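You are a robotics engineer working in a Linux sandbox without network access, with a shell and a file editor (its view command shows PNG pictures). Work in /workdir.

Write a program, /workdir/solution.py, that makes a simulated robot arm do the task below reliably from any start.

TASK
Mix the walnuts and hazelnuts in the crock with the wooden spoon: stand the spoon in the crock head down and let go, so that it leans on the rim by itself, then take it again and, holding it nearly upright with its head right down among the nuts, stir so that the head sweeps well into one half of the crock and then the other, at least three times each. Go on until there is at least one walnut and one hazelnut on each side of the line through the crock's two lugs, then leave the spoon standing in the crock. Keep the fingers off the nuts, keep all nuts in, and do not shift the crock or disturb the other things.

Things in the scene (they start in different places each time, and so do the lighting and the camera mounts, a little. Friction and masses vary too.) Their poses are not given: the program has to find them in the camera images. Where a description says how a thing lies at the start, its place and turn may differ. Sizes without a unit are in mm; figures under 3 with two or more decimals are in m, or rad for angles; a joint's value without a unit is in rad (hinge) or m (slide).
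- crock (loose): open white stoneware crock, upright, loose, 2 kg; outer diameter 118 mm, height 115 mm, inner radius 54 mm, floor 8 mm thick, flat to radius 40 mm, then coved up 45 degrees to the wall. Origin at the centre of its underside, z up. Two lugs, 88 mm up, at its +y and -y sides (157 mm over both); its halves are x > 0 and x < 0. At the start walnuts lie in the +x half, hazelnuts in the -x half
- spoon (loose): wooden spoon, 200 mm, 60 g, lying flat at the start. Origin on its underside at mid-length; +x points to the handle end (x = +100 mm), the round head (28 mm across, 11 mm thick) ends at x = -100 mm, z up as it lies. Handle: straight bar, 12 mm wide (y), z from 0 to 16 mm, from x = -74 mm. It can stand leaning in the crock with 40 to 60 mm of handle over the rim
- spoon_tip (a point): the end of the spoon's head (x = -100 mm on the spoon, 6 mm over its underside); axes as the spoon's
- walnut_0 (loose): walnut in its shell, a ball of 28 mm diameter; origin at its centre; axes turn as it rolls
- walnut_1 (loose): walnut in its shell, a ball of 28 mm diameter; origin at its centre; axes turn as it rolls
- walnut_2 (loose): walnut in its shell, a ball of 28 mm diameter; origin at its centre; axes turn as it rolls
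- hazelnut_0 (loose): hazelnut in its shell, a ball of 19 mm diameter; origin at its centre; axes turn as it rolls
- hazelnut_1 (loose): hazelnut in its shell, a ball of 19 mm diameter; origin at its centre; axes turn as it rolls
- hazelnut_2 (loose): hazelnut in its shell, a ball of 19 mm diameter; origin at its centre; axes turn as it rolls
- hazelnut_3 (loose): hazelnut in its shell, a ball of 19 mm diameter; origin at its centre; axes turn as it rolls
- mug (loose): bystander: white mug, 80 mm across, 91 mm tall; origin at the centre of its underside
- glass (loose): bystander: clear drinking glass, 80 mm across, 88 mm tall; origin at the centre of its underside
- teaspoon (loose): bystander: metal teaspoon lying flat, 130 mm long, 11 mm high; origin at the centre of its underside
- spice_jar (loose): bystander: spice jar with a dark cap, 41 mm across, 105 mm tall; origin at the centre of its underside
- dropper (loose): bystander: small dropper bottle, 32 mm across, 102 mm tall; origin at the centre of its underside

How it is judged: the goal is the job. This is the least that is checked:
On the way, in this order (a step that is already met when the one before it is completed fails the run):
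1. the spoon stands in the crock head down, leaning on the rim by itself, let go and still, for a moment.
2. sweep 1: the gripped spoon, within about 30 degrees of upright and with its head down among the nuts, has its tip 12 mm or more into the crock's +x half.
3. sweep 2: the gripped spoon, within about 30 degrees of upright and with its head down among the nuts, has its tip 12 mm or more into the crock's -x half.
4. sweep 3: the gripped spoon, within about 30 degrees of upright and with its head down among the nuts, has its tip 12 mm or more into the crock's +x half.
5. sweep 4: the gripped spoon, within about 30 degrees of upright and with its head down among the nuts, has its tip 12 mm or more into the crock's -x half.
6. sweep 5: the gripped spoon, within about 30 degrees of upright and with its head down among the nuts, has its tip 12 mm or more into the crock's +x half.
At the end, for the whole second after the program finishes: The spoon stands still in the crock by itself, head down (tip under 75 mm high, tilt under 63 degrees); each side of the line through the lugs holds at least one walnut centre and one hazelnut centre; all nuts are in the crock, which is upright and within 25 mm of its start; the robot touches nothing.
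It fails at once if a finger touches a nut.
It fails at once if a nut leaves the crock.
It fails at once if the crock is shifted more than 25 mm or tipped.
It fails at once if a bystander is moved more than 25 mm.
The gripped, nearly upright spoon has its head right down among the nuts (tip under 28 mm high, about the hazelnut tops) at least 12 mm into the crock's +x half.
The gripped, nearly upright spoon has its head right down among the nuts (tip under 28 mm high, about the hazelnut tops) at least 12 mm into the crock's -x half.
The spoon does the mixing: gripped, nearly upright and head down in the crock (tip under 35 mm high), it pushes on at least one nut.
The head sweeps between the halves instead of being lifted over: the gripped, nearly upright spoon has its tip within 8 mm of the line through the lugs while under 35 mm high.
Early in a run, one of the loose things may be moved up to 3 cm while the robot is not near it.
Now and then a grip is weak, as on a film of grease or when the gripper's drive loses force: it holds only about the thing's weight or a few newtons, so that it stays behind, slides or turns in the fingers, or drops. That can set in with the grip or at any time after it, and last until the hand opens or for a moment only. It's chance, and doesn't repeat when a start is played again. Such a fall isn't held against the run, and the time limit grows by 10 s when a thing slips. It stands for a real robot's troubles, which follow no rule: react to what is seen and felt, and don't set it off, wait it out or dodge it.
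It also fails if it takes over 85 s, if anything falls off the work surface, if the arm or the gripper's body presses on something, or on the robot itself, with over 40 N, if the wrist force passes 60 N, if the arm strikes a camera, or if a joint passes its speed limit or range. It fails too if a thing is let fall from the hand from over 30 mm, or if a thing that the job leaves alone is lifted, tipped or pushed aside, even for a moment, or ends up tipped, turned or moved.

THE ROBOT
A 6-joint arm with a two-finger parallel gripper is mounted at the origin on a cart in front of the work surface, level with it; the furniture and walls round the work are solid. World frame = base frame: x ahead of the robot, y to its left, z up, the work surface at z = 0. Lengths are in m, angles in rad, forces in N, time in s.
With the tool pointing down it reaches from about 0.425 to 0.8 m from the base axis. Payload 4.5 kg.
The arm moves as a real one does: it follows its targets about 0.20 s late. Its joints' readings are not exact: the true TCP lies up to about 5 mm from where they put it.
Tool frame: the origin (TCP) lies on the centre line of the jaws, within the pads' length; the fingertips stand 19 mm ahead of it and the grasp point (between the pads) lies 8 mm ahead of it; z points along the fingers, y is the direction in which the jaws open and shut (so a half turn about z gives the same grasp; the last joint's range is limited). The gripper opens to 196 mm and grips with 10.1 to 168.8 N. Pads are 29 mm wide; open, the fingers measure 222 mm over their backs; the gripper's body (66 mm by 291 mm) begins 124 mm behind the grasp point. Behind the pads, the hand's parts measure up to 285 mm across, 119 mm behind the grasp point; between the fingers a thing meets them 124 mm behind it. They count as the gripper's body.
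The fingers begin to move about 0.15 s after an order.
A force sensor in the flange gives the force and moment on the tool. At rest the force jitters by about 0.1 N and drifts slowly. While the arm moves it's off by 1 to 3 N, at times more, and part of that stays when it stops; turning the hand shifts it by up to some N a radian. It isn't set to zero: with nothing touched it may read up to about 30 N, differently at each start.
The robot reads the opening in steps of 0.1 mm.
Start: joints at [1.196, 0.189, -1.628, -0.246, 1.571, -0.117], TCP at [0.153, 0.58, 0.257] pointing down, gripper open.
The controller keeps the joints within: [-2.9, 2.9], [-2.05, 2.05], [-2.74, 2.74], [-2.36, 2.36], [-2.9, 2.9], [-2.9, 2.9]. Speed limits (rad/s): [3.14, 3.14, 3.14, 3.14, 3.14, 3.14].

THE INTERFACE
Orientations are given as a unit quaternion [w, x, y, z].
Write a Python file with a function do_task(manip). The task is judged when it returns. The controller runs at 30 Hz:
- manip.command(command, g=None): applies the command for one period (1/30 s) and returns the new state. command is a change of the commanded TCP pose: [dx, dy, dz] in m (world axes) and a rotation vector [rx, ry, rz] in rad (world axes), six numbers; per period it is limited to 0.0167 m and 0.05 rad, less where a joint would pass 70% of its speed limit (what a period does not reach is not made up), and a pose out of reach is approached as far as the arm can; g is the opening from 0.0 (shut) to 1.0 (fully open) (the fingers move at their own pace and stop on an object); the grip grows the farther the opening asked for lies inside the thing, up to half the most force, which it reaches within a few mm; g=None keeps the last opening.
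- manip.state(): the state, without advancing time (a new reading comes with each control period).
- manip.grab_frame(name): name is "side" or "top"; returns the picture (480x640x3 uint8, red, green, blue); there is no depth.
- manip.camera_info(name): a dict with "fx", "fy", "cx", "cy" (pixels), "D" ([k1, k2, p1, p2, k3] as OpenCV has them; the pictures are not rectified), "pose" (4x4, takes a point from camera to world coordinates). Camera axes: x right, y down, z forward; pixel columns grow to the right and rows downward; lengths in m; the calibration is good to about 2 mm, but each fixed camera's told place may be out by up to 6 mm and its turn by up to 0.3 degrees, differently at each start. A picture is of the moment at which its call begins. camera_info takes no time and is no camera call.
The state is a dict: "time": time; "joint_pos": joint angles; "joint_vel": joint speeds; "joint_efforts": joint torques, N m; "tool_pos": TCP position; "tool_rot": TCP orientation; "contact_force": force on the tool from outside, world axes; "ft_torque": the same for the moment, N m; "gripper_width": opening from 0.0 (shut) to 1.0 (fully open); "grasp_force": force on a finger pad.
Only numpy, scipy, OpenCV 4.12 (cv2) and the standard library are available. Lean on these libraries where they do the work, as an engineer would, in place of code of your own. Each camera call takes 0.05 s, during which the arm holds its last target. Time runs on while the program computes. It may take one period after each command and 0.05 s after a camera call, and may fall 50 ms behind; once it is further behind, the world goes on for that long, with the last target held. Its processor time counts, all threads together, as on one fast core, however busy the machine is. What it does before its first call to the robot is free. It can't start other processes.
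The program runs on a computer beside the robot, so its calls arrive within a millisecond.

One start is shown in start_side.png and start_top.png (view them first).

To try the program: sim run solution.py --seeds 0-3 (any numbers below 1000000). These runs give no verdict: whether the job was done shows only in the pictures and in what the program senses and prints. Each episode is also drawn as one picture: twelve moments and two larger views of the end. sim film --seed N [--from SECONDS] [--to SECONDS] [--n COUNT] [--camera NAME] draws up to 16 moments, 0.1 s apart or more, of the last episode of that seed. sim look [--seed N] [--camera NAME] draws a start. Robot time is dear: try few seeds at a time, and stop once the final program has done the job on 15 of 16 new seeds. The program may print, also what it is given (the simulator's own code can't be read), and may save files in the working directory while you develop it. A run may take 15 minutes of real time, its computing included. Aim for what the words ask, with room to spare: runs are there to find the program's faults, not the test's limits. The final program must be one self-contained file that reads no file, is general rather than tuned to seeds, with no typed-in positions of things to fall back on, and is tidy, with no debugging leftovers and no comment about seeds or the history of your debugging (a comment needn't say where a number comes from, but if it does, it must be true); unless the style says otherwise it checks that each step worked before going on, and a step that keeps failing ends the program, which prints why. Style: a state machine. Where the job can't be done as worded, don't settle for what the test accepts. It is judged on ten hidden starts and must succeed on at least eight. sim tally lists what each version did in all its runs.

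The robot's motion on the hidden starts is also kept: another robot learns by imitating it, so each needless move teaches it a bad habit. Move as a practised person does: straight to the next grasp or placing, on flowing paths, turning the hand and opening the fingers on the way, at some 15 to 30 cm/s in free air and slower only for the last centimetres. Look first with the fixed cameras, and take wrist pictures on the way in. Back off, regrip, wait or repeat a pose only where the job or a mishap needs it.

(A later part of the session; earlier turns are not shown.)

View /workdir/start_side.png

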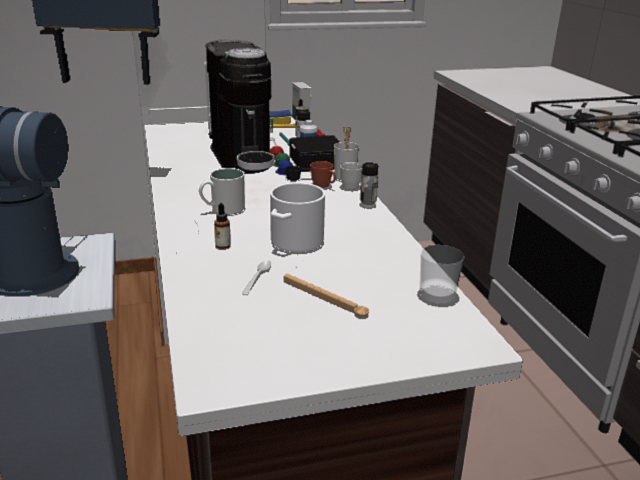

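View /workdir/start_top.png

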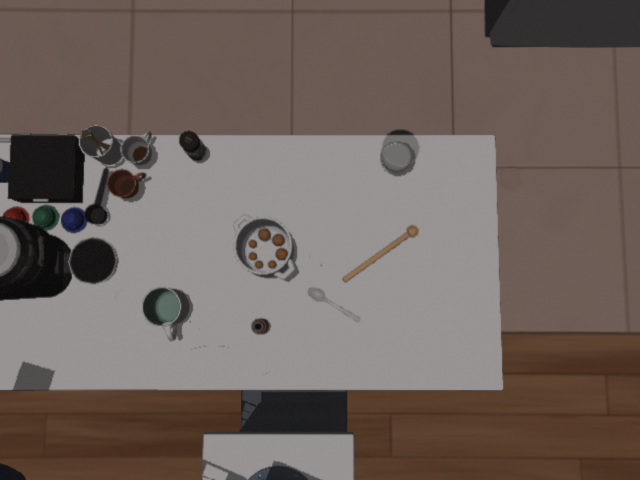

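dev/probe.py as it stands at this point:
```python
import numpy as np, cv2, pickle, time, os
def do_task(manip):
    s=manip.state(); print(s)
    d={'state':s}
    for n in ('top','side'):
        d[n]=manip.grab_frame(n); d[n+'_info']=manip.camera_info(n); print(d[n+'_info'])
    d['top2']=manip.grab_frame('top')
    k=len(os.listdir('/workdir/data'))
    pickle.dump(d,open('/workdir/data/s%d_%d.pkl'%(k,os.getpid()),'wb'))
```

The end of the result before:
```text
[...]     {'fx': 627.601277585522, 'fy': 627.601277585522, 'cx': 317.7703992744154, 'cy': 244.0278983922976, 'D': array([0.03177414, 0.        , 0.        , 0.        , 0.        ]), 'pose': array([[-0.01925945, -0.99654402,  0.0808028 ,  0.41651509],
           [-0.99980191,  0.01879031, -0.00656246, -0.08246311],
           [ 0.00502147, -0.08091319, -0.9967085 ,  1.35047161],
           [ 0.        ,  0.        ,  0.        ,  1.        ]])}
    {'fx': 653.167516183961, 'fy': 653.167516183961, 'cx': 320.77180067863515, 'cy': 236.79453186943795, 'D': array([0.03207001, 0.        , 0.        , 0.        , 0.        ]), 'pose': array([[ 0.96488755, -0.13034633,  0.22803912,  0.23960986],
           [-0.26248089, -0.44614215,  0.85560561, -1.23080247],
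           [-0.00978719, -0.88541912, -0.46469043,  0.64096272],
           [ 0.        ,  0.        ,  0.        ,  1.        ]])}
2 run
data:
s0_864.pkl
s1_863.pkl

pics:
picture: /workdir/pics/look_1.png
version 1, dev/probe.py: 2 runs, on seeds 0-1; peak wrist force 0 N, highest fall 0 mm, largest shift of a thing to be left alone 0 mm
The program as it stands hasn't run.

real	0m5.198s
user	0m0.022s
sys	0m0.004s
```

```bash
cd /workdir; for s in 3 4 5 6 7 8 9 10 11 12 13; do sim look --seed $s; done; ls pics; python3 -c "
import cv2;print(cv2.imread('pics/look_1.png').shape)"; python3 -c "import matplotlib, mujoco"; pip list 2>/dev/null
```

View /workdir/pics/look_1.png

```text
picture: /workdir/pics/look_2.png
picture: /workdir/pics/look_3.png
picture: /workdir/pics/look_4.png
picture: /workdir/pics/look_5.png
picture: /workdir/pics/look_6.png
picture: /workdir/pics/look_7.png
picture: /workdir/pics/look_8.png
picture: /workdir/pics/look_9.png
picture: /workdir/pics/look_10.png
picture: /workdir/pics/look_11.png
picture: /workdir/pics/look_12.png
look_1.png
look_10.png
look_11.png
look_12.png
look_2.png
look_3.png
look_4.png
look_5.png
look_6.png
look_7.png
look_8.png
look_9.png
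(480, 640, 3)
Traceback (most recent call last):
  File "<string>", line 1, in <module>
    import matplotlib, mujoco
ModuleNotFoundError: No module named 'matplotlib'
```

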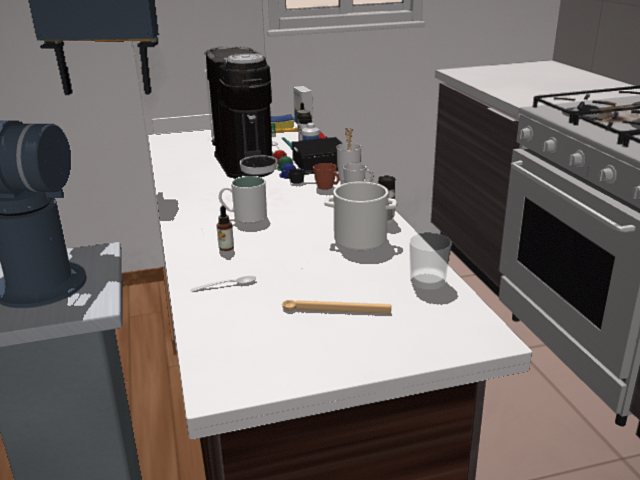

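```bash
cd /workdir; rm data/*; sed -i 's/print(s)/pass/; s/; print(d\[n+._info.\])//' dev/probe.py; for s in $(seq 0 15); do sim run dev/probe.py --seeds $s >/dev/null; mv data/s*_*.pkl data/f$s.pkl; done
python3 - <<'E'
import pickle,cv2,numpy as np
ims=[pickle.load(open(f'data/f{s}.pkl','rb'))['top'][90:420,120:560,::-1] for s in range(16)]
cv2.imwrite('pics/m.png',np.vstack([np.hstack(ims[i*4:i*4+4]) for i in range(4)]))
E
```

View /workdir/pics/m.png

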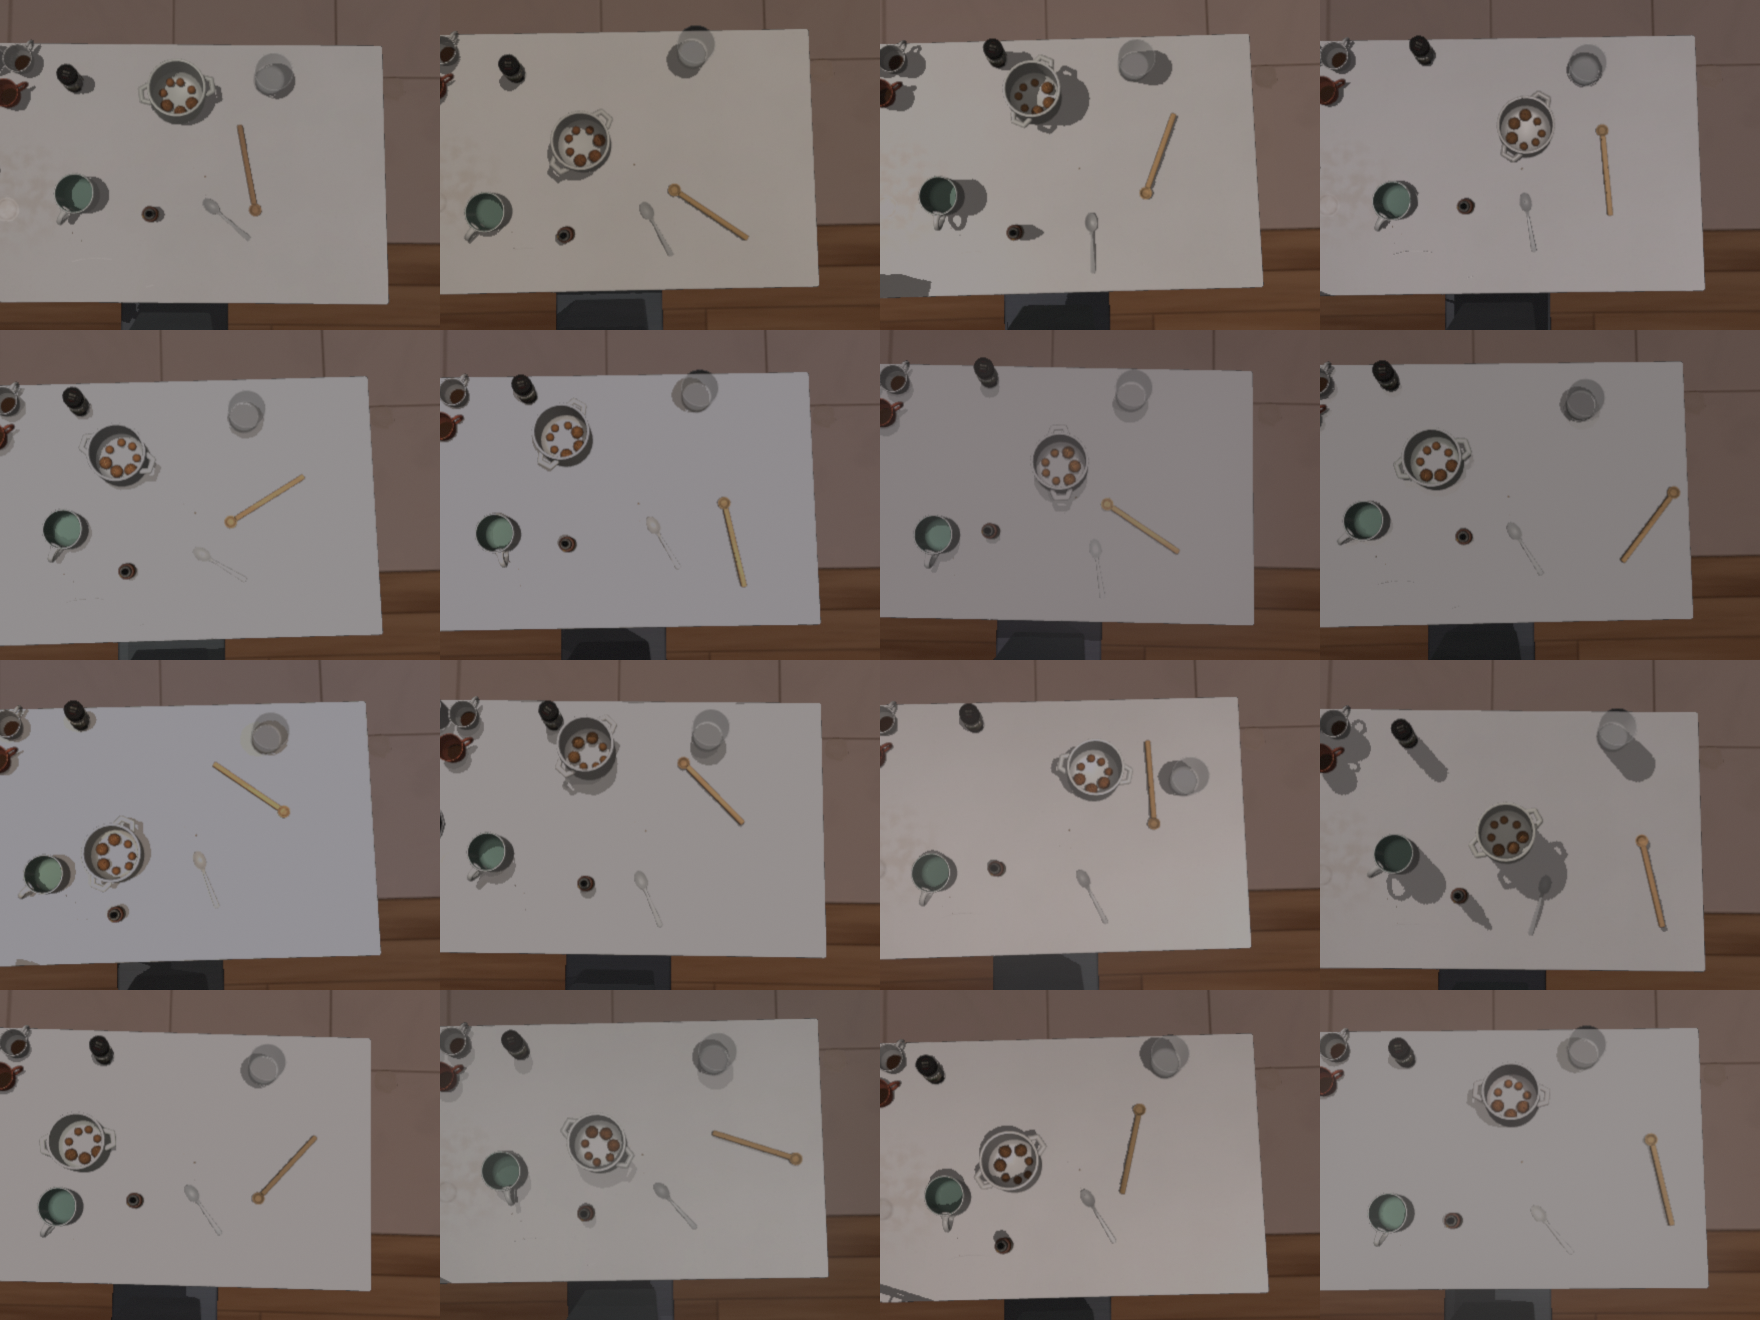

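```bash
cd /workdir; python3 - <<'E'
import pickle,cv2,numpy as np
c=[(177,88),(140,142),(153,88),(206,125),(117,125),(121,103),(180,131),(112,128),(113,192),(146,85),(214,108),(186,172),(76,152),(157,152),(129,170),(190,103)]
ims=[]
for s in range(16):
    d=pickle.load(open(f'data/f{s}.pkl','rb'));x,y=c[s];x+=120;y+=90
    ims.append(cv2.resize(d['top'][y-48:y+48,x-48:x+48,::-1],None,fx=4,fy=4,interpolation=cv2.INTER_CUBIC))
    print(s,np.abs(d['top'].astype(int)-d['top2']).mean(), d['top_info']['pose'][:3,3].round(3), d['side_info']['pose'][:3,3].round(3))
cv2.imwrite('pics/m.png',np.clip(1.5*np.vstack([np.hstack(ims[i*4:i*4+4]) for i in range(4)]),0,255))
ims=[pickle.load(open(f'data/f{s}.pkl','rb'))['side'][100:400,120:560,::-1] for s in range(16)]
cv2.imwrite('pics/m2.png',np.vstack([np.hstack(ims[i*4:i*4+4]) for i in range(4)]))
E
```

View /workdir/pics/m.png

View /workdir/pics/m2.png

```text
0 0.6697580295138889 [ 0.417 -0.072  1.355] [ 0.222 -1.236  0.618]
1 0.6814398871527778 [ 0.417 -0.082  1.35 ] [ 0.24  -1.231  0.641]
2 0.6713140190972222 [ 0.403 -0.09   1.379] [ 0.245 -1.236  0.636]
3 0.6837706163194445 [ 0.418 -0.09   1.374] [ 0.222 -1.238  0.633]
4 0.6577853732638889 [ 0.419 -0.084  1.347] [ 0.229 -1.23   0.642]
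5 0.674140625 [ 0.393 -0.084  1.377] [ 0.251 -1.241  0.627]
6 0.6890060763888889 [ 0.401 -0.103  1.378] [ 0.225 -1.241  0.642]
7 0.7041590711805555 [ 0.418 -0.074  1.347] [ 0.224 -1.255  0.612]
8 0.6538910590277778 [ 0.392 -0.078  1.369] [ 0.251 -1.228  0.635]
9 0.669267578125 [ 0.391 -0.089  1.374] [ 0.241 -1.256  0.625]
10 0.6413205295138888 [ 0.406 -0.088  1.381] [ 0.237 -1.216  0.618]
11 0.6834092881944445 [ 0.394 -0.086  1.348] [ 0.227 -1.238  0.623]
12 0.6690028211805555 [ 0.398 -0.092  1.38 ] [ 0.245 -1.247  0.638]
13 0.6546278211805555 [ 0.417 -0.098  1.357] [ 0.249 -1.254  0.622]
14 0.6766069878472222 [ 0.393 -0.088  1.348] [ 0.255 -1.222  0.622]
15 0.6308680555555556 [ 0.397 -0.1    1.348] [ 0.255 -1.253  0.635]
[ WARN:0@0.208] global loadsave.cpp:1063 imwrite_ Unsupported depth image for selected encoder is fallbacked to CV_8U.
```

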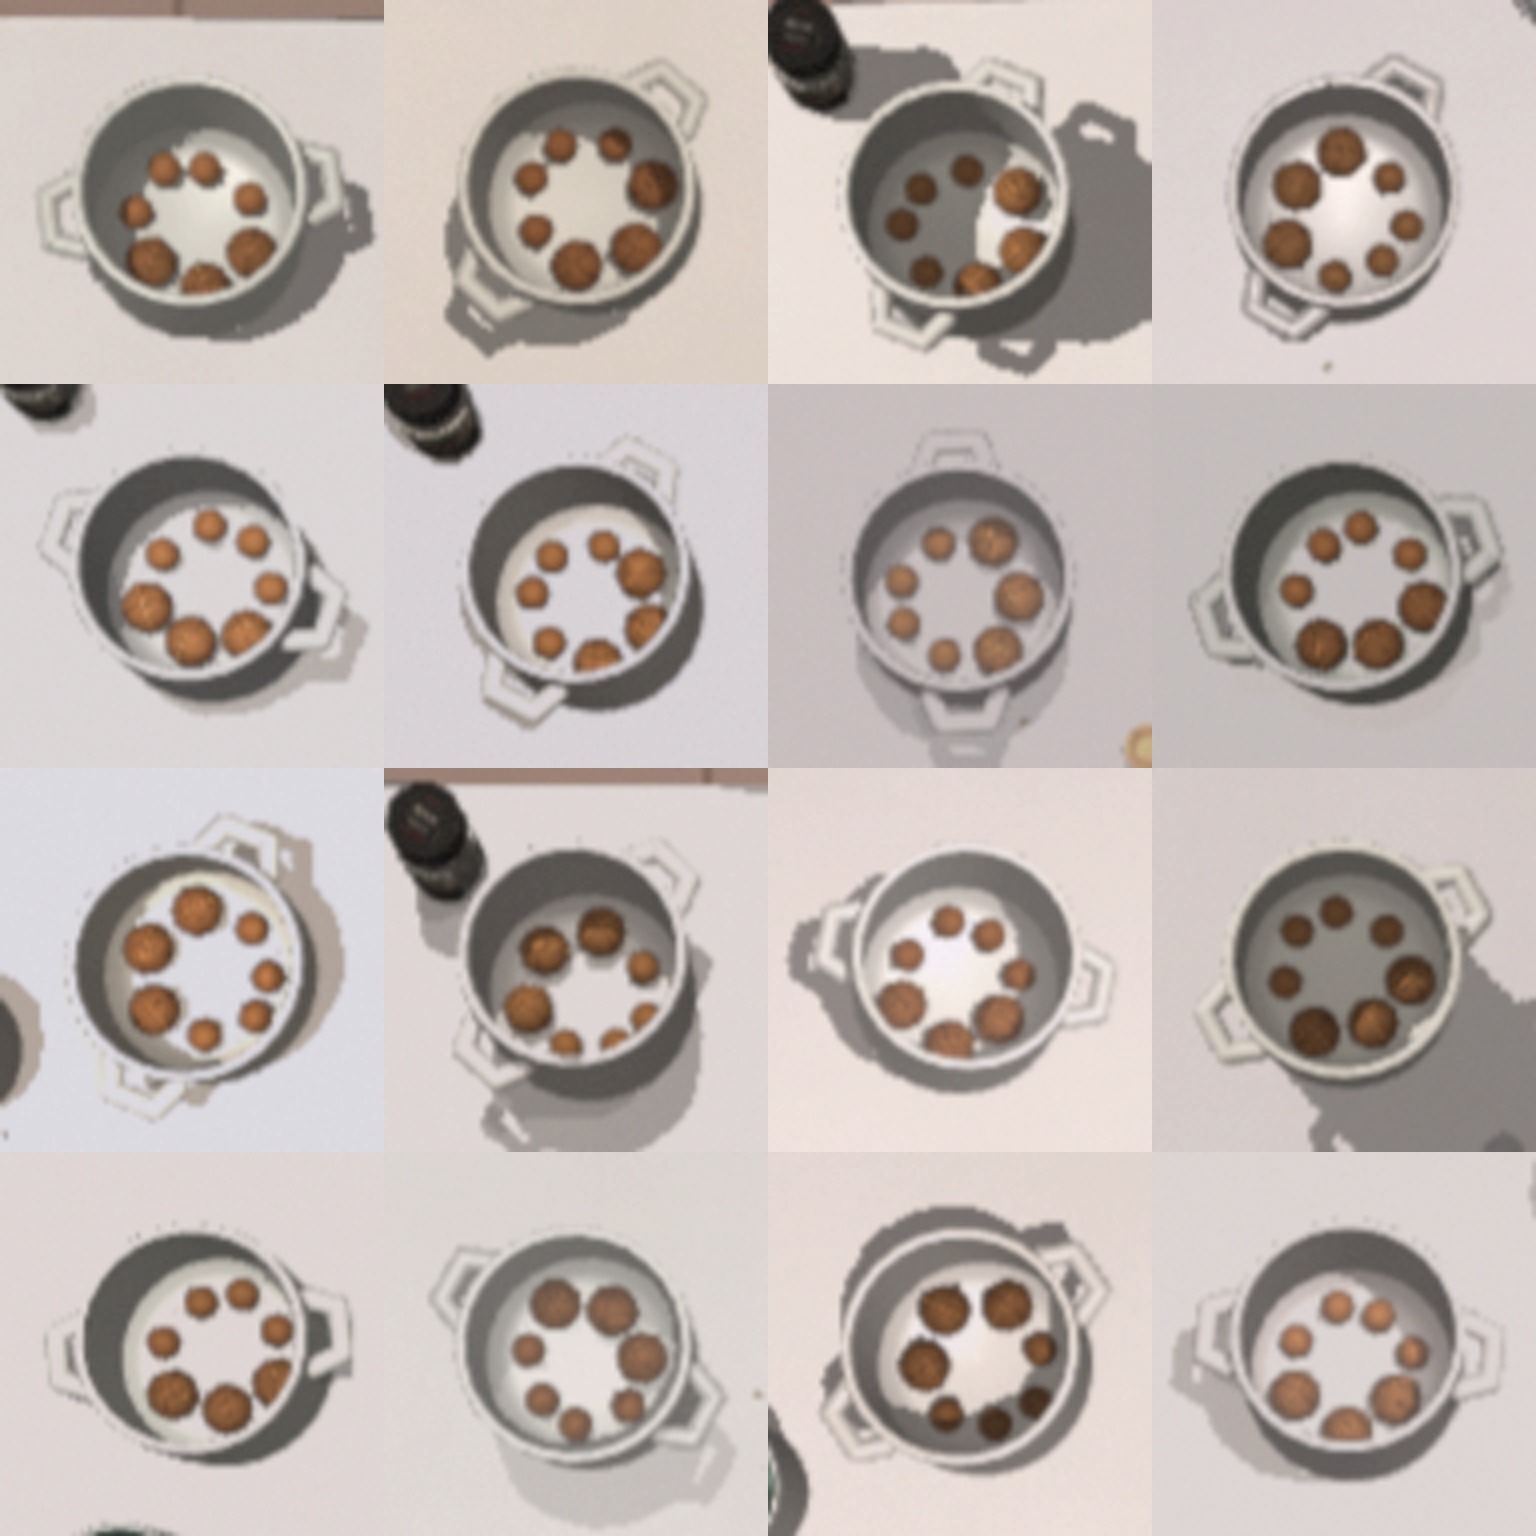

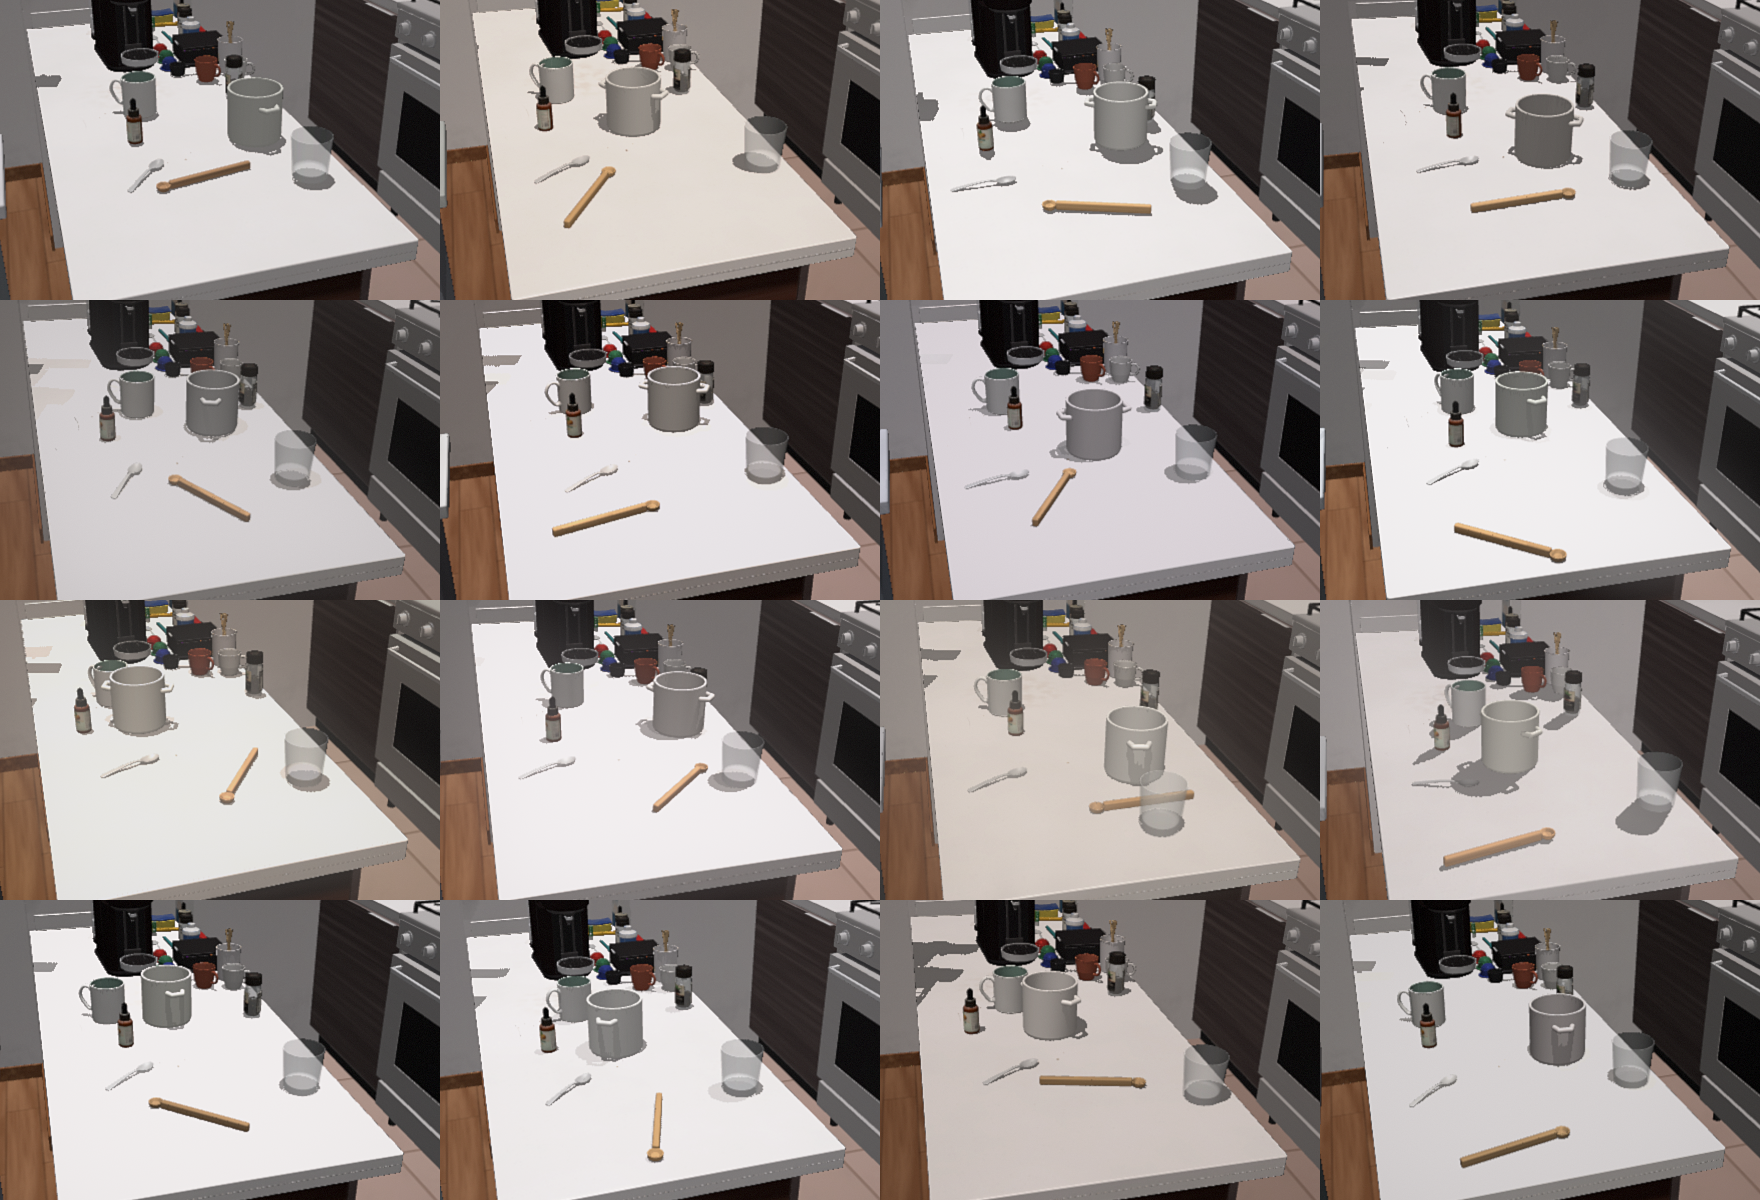

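```bash
cd /workdir; cat > dev/kin.py <<'E'
import numpy as np, pickle
from scipy.spatial.transform import Rotation as R
def do_task(m):
    log=[];fr=[]
    s=m.state(); P=s['tool_pos'].copy(); Q=R.from_quat(s['tool_rot'],scalar_first=True)
    def ori(yaw,tilt,u):
        return R.from_rotvec(np.radians(tilt)*np.array([-np.sin(np.radians(u)),np.cos(np.radians(u)),0]))*R.from_euler('z',yaw,degrees=True)*R.from_euler('x',180,degrees=True)
    def go(p,q,T,g=None,cam=0):
        nonlocal P,Q
        p0,q0=P.copy(),Q; rv=(q*q0.inv()).as_rotvec(); t0=m.state()['time'];i=0
        while True:
            a=min(1,(m.state()['time']+1/30-t0)/T); b=a**3*(10-15*a+6*a*a)
            pn=p0+b*(np.array(p)-p0); qn=R.from_rotvec(b*rv)*q0
            s=m.command(np.r_[pn-P,(qn*Q.inv()).as_rotvec()],g); P,Q=pn,qn
            log.append((s,P.copy(),Q.as_quat())); i+=1
            if cam and i%cam==0: m.grab_frame('top')
            if a>=1: break
    def snap():
        go(P,Q,0.5)
        fr.append((m.state(),m.grab_frame('top'),m.grab_frame('side')))
    print(Q.as_matrix().round(2))
    go([0.42,0.25,0.36],ori(45,0,0),2.6,0.2)
    go([0.6,0.0,0.3],ori(0,0,0),2.2,cam=6);snap()
    go([0.6,-0.05,0.25],ori(-90,40,-90)if 0 else ori(90,40,-90),3.,0.06);snap()
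    go([0.6,0.05,0.3],ori(90,30,90),2.5,0.3);snap()
    go([0.62,-0.2,0.25],ori(0,20,180),3,0.);snap()
    go([0.62,-0.2,0.25],ori(0,20,0),2,0.2);snap()
    pickle.dump((log,fr,m.camera_info('top'),m.camera_info('side')),open('/workdir/data/kin.pkl','wb'))
E
sim run dev/kin.py --seeds 1; ls pics
```

```text
seed 1: ran (19.65 s)
  peaks (forces smoothed over 0.04 s; joint_speed as a share of its limit): {'wrist_N': 1.92, 'joint_speed': 0.41}
  printed:
    [[ 0.25  0.97 -0.  ]
     [ 0.97 -0.25 -0.  ]
     [-0.   -0.   -1.  ]]
seed 1 drawn, picture: /workdir/pics/film_19_1.png
1 run
film_19_1.png
look_1.png
look_10.png
look_11.png
look_12.png
look_2.png
look_3.png
look_4.png
look_5.png
look_6.png
look_7.png
look_8.png
look_9.png
m.png
m2.png
```

View /workdir/pics/film_19_1.png

```bash
cd /workdir; cat > dev/fitkin.py <<'E'
import pickle,numpy as np,cv2
from scipy.spatial.transform import Rotation as R
from scipy.optimize import least_squares
np.set_printoptions(precision=4,suppress=True,linewidth=170)
log,fr,ti,si=pickle.load(open('data/kin.pkl','rb'))
cv2.imwrite('pics/m.png',np.vstack([np.hstack([f[1] for f in fr[:3]]),np.hstack([f[2] for f in fr[:3]]),np.hstack([fr[3][1],fr[3][2],fr[4][2]])])[:,:,::-1])
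for s,P,Q in log[::12]: print('%.2f'%s['time'],s['joint_pos'],s['tool_pos'],P,s['contact_force'].round(1),'%.3f'%s['gripper_width'],s['grasp_force'])
for s,P,Q in log[95:125]: print('%.3f'%s['time'],s['joint_vel'],s['tool_pos'],P)
E
python3 dev/fitkin.py
```

View /workdir/pics/m.png

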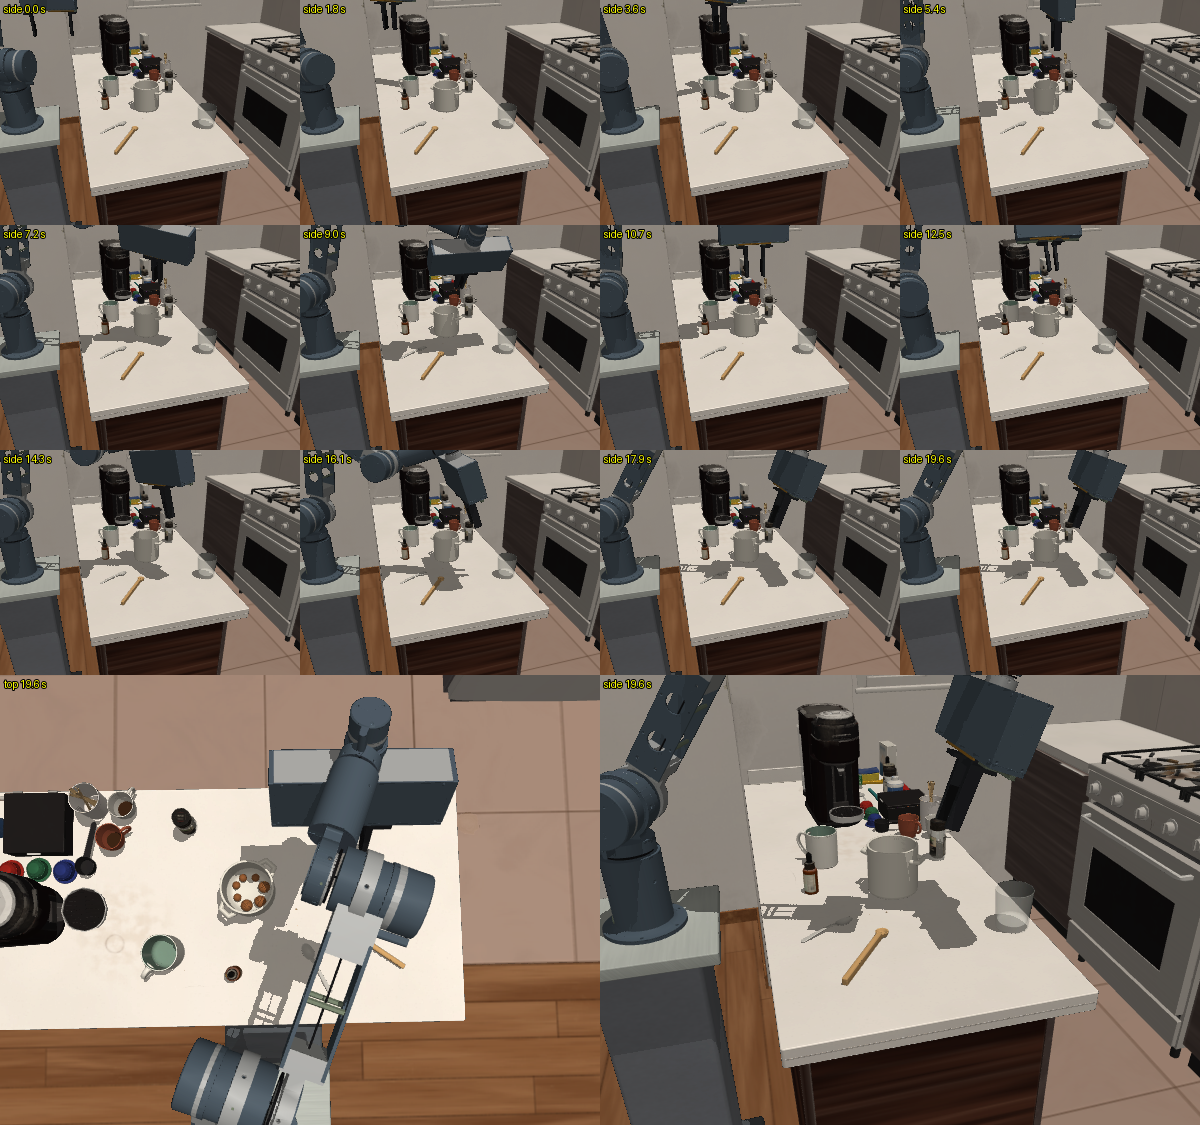

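```text
0.03 [ 1.196   0.1888 -1.628  -0.2456  1.5708 -0.117 ] [0.1529 0.5801 0.2574] [0.1529 0.5801 0.2574] [ 0.6 -5.1 -2.1] 1.000 0.0
0.43 [ 1.1901  0.1814 -1.6325 -0.2445  1.5708 -0.1175] [0.1556 0.5773 0.2592] [0.1624 0.5684 0.261 ] [-0.1 -4.  -2.5] 0.729 0.0
0.83 [ 1.1267  0.1147 -1.6791 -0.2233  1.5708 -0.1299] [0.1817 0.545  0.2686] [0.204  0.5169 0.277 ] [-1.1 -4.1 -2.4] 0.277 0.0
1.23 [ 0.9685 -0.0135 -1.7416 -0.1579  1.5708 -0.1732] [0.2405 0.4734 0.2912] [0.2736 0.4309 0.3037] [-1.1 -4.1 -2.4] 0.200 0.0
1.63 [ 0.7382 -0.1208 -1.7494 -0.0572  1.5708 -0.2561] [0.3148 0.3811 0.3189] [0.3479 0.3391 0.3323] [-2.1 -4.5 -3.5] 0.200 0.0
2.03 [ 0.5259 -0.1504 -1.6944  0.0271  1.5708 -0.3403] [0.379  0.3009 0.3438] [0.4006 0.274  0.3525] [-1.4 -5.3 -2.4] 0.200 0.0
2.43 [ 0.414  -0.1409 -1.6423  0.0683  1.5708 -0.3842] [0.4132 0.2581 0.3579] [0.4194 0.2508 0.3598] [-2.5 -6.9 -2.1] 0.200 0.0
2.88 [ 0.3922 -0.1354 -1.6304  0.0755  1.5708 -0.3919] [0.4203 0.2496 0.3599] [0.4231 0.2456 0.359 ] [-2.9 -5.4 -2.2] 0.200 0.0
3.38 [ 0.3132 -0.1221 -1.6438  0.0487  1.571  -0.3692] [0.4439 0.2175 0.3523] [0.464  0.1888 0.3453] [-2.4 -8.1 -2.7] 0.200 0.0
3.88 [ 0.1196 -0.0447 -1.6425 -0.0255  1.571  -0.2822] [0.5057 0.1314 0.3307] [0.5376 0.0867 0.3208] [-3.7 -7.9 -2.9] 0.200 0.0
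4.38 [-0.0456  0.0861 -1.5754 -0.0895  1.571  -0.1637] [0.5682 0.0443 0.31  ] [0.591  0.0125 0.303 ] [-5.1 -5.9 -1.5] 0.200 0.0
4.88 [-0.1006  0.1477 -1.53   -0.1073  1.5711 -0.1133] [0.5925 0.0107 0.3026] [0.6 0.  0.3] [-6.7 -5.  -2. ] 0.200 0.0
5.28 [-0.1026  0.1502 -1.528  -0.1079  1.5709 -0.1113] [0.5935 0.0093 0.3024] [0.6 0.  0.3] [-7.1 -4.3 -2.1] 0.200 0.0
5.78 [-0.1036  0.1503 -1.5288 -0.1105  1.5709 -0.1147] [0.594  0.0087 0.3025] [ 0.6    -0.0006  0.2994] [-6.9 -4.5 -1.6] 0.073 0.0
6.18 [-0.1224  0.1331 -1.5729 -0.1572  1.6011 -0.2033] [0.5936 0.0067 0.2997] [ 0.6    -0.0049  0.2951] [-6.7 -4.6 -1.9] 0.060 0.0
6.58 [-0.1842  0.0983 -1.6749 -0.2653  1.7    -0.4694] [ 0.5936 -0.0002  0.2927] [ 0.6   -0.014  0.286] [-6.2 -5.5 -2.1] 0.060 0.0
6.98 [-0.2896  0.0857 -1.7552 -0.3278  1.8726 -0.903 ] [ 0.5934 -0.0111  0.2824] [ 0.6   -0.026  0.274] [-4.6 -6.8 -4.1] 0.060 0.0
7.38 [-0.3951  0.1327 -1.7225 -0.2271  2.0466 -1.4133] [ 0.5932 -0.0233  0.27  ] [ 0.6    -0.0378  0.2622] [-2.3 -7.6 -4.6] 0.060 0.0
7.78 [-0.4573  0.2243 -1.5874 -0.0149  2.1432 -1.858 ] [ 0.5934 -0.0337  0.2599] [ 0.6    -0.0462  0.2538] [ 0.4 -7.5 -4.7] 0.060 0.0
8.18 [-0.4798  0.2995 -1.4676  0.143   2.1717 -2.113 ] [ 0.5934 -0.0395  0.2542] [ 0.6    -0.0497  0.2503] [ 2.1 -5.9 -5.7] 0.060 0.0
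8.58 [-0.4838  0.3227 -1.4307  0.1881  2.1762 -2.1781] [ 0.5935 -0.0407  0.2525] [ 0.6  -0.05  0.25] [ 1.8 -5.4 -5.5] 0.060 0.0
9.08 [-0.4839  0.324  -1.4288  0.1904  2.1765 -2.1809] [ 0.5935 -0.0407  0.2523] [ 0.6  -0.05  0.25] [ 1.8 -5.5 -5.4] 0.060 0.0
9.48 [-0.4789  0.3185 -1.4365  0.1764  2.1677 -2.1691] [ 0.5936 -0.0401  0.2524] [ 0.6    -0.0461  0.252 ] [ 1.9 -6.1 -5.9] 0.289 0.0
9.88 [-0.4168  0.2595 -1.5031  0.0559  2.0727 -2.0605] [ 0.5934 -0.029   0.2578] [ 0.6    -0.029   0.2605] [ 2.1 -6.9 -5.3] 0.300 0.0
10.28 [-0.2582  0.1815 -1.5787 -0.1146  1.829  -1.849 ] [ 0.5931 -0.0053  0.2691] [ 0.6    -0.0012  0.2744] [ 3.2 -6.5 -3. ] 0.300 0.0
10.68 [-0.0353  0.1638 -1.5746 -0.1674  1.4851 -1.615 ] [0.5928 0.0236 0.284 ] [0.6    0.027  0.2885] [ 1.5 -4.5 -1. ] 0.300 0.0
11.08 [ 0.143   0.209  -1.5007 -0.0828  1.2016 -1.4251] [0.593  0.0473 0.2966] [0.6    0.0452 0.2976] [ 0.8 -1.7 -0.2] 0.300 0.0
11.48 [ 0.2174  0.2475 -1.4438 -0.0024  1.0777 -1.3319] [0.5933 0.058  0.302 ] [0.6  0.05 0.3 ] [ 2.2 -1.  -1.4] 0.300 0.0
11.88 [ 0.2258  0.2539 -1.435   0.01    1.0625 -1.32  ] [0.5935 0.0591 0.3024] [0.6  0.05 0.3 ] [ 1.9 -1.3 -1.4] 0.300 0.0
12.38 [ 0.2261  0.2541 -1.4348  0.0104  1.0623 -1.3195] [0.5935 0.0592 0.3023] [0.6001 0.049  0.2998] [ 2.2 -1.5 -1.4] 0.247 0.0
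12.78 [ 0.2064  0.2481 -1.4478 -0.0082  1.0797 -1.2964] [0.5941 0.0521 0.3004] [0.6013 0.0333 0.2967] [ 1.3 -0.5 -0.5] 0.002 0.0
13.18 [ 0.1251  0.2199 -1.5043 -0.0878  1.152  -1.2066] [0.5964 0.0232 0.295 ] [ 0.6045 -0.0067  0.2887] [ 1.1 -0.5  0.1] 0.002 0.0
13.58 [-0.0223  0.1775 -1.6106 -0.2428  1.2852 -1.051 ] [ 0.6006 -0.0275  0.2848] [ 0.6092 -0.0646  0.2771] [-2.2 -3.9 -0.6] 0.002 0.0
13.98 [-0.2026  0.1457 -1.7452 -0.4531  1.4536 -0.8562] [ 0.6055 -0.0885  0.2725] [ 0.614  -0.1254  0.2649] [-3.7 -4.6 -0.4] 0.002 0.0
14.38 [-0.36    0.144  -1.866  -0.669   1.6058 -0.662 ] [ 0.6099 -0.1435  0.263 ] [ 0.6178 -0.1726  0.2555] [-6.7 -5.7 -1.3] 0.002 0.0
14.78 [-0.4544  0.1643 -1.9399 -0.8247  1.699  -0.5228] [ 0.6124 -0.1787  0.2562] [ 0.6197 -0.1962  0.2508] [-7.4 -5.6 -3.5] 0.002 0.0
15.18 [-0.4838  0.1776 -1.9634 -0.8808  1.7293 -0.4727] [ 0.6134 -0.19    0.2527] [ 0.62 -0.2   0.25] [-8.4 -4.9 -4. ] 0.002 0.0
15.58 [-0.4858  0.1788 -1.965  -0.8848  1.7313 -0.4691] [ 0.6135 -0.1907  0.2524] [ 0.62 -0.2   0.25] [-8.4 -4.8 -3.9] 0.002 0.0
16.08 [-0.4856  0.1791 -1.9606 -0.876   1.7301 -0.4686] [ 0.6132 -0.1909  0.2519] [ 0.62 -0.2   0.25] [-8.8 -5.1 -4.1] 0.160 0.0
16.48 [-0.4642  0.1936 -1.8492 -0.7     1.6842 -0.4588] [ 0.6137 -0.1911  0.2519] [ 0.62 -0.2   0.25] [-8.7 -4.7 -3.5] 0.200 0.0
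16.88 [-0.4184  0.2852 -1.5467 -0.2931  1.5863 -0.4251] [ 0.6144 -0.1914  0.2518] [ 0.62 -0.2   0.25] [-6.8 -4.6 -1.9] 0.200 0.0
17.28 [-0.3769  0.4633 -1.1464  0.1513  1.4977 -0.3772] [ 0.6143 -0.1913  0.252 ] [ 0.62 -0.2   0.25] [-4.9 -5.1 -1.6] 0.200 0.0
17.68 [-0.3582  0.5961 -0.8801  0.407   1.4575 -0.3482] [ 0.6136 -0.191   0.2519] [ 0.62 -0.2   0.25] [-4.9 -4.6 -1.4] 0.200 0.0
18.08 [-0.3555  0.6157 -0.84    0.443   1.4519 -0.3442] [ 0.6135 -0.1908  0.2524] [ 0.62 -0.2   0.25] [-4.6 -4.6 -1.1] 0.200 0.0
3.300 [-0.2783  0.0538 -0.047  -0.0987 -0.0001  0.0829] [0.4365 0.2276 0.3549] [0.4538 0.203  0.3487]
3.383 [-0.2816  0.0655 -0.041  -0.1014 -0.0011  0.0883] [0.4439 0.2175 0.3523] [0.464  0.1888 0.3453]
3.417 [-0.2747  0.0638 -0.0348 -0.0954  0.0022  0.0868] [0.4465 0.2138 0.3514] [0.4684 0.1828 0.3439]
3.450 [-0.3347  0.0866 -0.0315 -0.1227 -0.0003  0.1256] [0.4496 0.2095 0.3504] [0.473  0.1765 0.3423]
3.483 [-0.374   0.106  -0.0294 -0.1403  0.0002  0.145 ] [0.4533 0.2045 0.3493] [0.4776 0.17   0.3408]
3.517 [-0.3969  0.1207 -0.0251 -0.1474  0.001   0.1512] [0.4574 0.199  0.348 ] [0.4824 0.1634 0.3392]
3.550 [-0.4098  0.1364 -0.02   -0.1534  0.0005  0.1572] [0.4616 0.1933 0.3466] [0.4873 0.1566 0.3376]
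3.633 [-0.3831  0.1474 -0.0057 -0.1481 -0.0002  0.1514] [0.4725 0.1782 0.3428] [0.4998 0.1392 0.3334]
3.667 [-0.3526  0.1384  0.0022 -0.1318  0.0032  0.1479] [0.4762 0.1729 0.3415] [0.5049 0.1321 0.3317]
3.700 [-0.3885  0.1629  0.0006 -0.154  -0.0007  0.2051] [0.4801 0.1674 0.3401] [0.51  0.125 0.33 ]
3.733 [-0.4127  0.1904  0.0129 -0.1614  0.0001  0.2272] [0.4843 0.1613 0.3383] [0.5151 0.1179 0.3283]
3.767 [-0.4268  0.2097  0.0312 -0.1676  0.0014  0.2299] [0.4889 0.1549 0.3366] [0.5202 0.1108 0.3266]
3.800 [-0.4332  0.2248  0.0474 -0.173  -0.0003  0.2324] [0.4936 0.1482 0.3349] [0.5253 0.1038 0.3249]
3.883 [-0.3882  0.2267  0.0642 -0.1565 -0.0005  0.2101] [0.5057 0.1314 0.3307] [0.5376 0.0867 0.3208]
3.917 [-0.3506  0.2093  0.0679 -0.1351  0.0014  0.1963] [0.5098 0.1256 0.3292] [0.5424 0.08   0.3192]
3.950 [-0.3728  0.2373  0.0928 -0.1502 -0.0001  0.2543] [0.514  0.1197 0.3279] [0.5471 0.0735 0.3176]
3.983 [-0.3857  0.2593  0.1076 -0.1586  0.0005  0.2744] [0.5186 0.1134 0.3265] [0.5516 0.0672 0.3161]
4.017 [-0.3869  0.2732  0.1192 -0.1565 -0.0002  0.2703] [0.5233 0.107  0.3249] [0.556  0.0612 0.3147]
4.050 [-0.3816  0.2826  0.1296 -0.1526  0.0007  0.266 ] [0.528  0.1005 0.3234] [0.5602 0.0553 0.3133]
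4.133 [-0.3238  0.2608  0.1267 -0.127  -0.0002  0.2264] [0.5393 0.0846 0.3195] [0.5699 0.0418 0.31  ]
4.167 [-0.2896  0.2398  0.1282 -0.1069  0.0013  0.2034] [0.543  0.0792 0.3181] [0.5735 0.0369 0.3088]
4.200 [-0.311   0.2701  0.1589 -0.118  -0.0012  0.2386] [0.5469 0.0738 0.3169] [0.5768 0.0322 0.3077]
4.233 [-0.3149  0.2844  0.1699 -0.1226 -0.0004  0.2476] [0.5511 0.0681 0.3156] [0.5799 0.0279 0.3067]
4.267 [-0.3048  0.2839  0.1719 -0.115  -0.      0.2381] [0.5553 0.0623 0.3143] [0.5828 0.0239 0.3057]
4.300 [-0.2869  0.2774  0.1719 -0.1043 -0.0001  0.2289] [0.5592 0.0567 0.3129] [0.5854 0.0202 0.3049]
4.383 [-0.2208  0.2255  0.1477 -0.0798 -0.0003  0.1825] [0.5682 0.0443 0.31  ] [0.591  0.0125 0.303 ]
4.417 [-0.1881  0.1965  0.1367 -0.0627  0.0014  0.1569] [0.571  0.0403 0.309 ] [0.5928 0.01   0.3024]
4.450 [-0.1903  0.203   0.1482 -0.0622 -0.0003  0.1706] [0.5737 0.0365 0.3083] [0.5944 0.0078 0.3019]
4.483 [-0.1827  0.1991  0.1468 -0.0631 -0.0002  0.1682] [0.5765 0.0328 0.3076] [0.5957 0.0059 0.3014]
4.517 [-0.1677  0.1878  0.1368 -0.0565  0.0001  0.153 ] [0.5791 0.0293 0.3068] [0.5969 0.0044 0.301 ]
```

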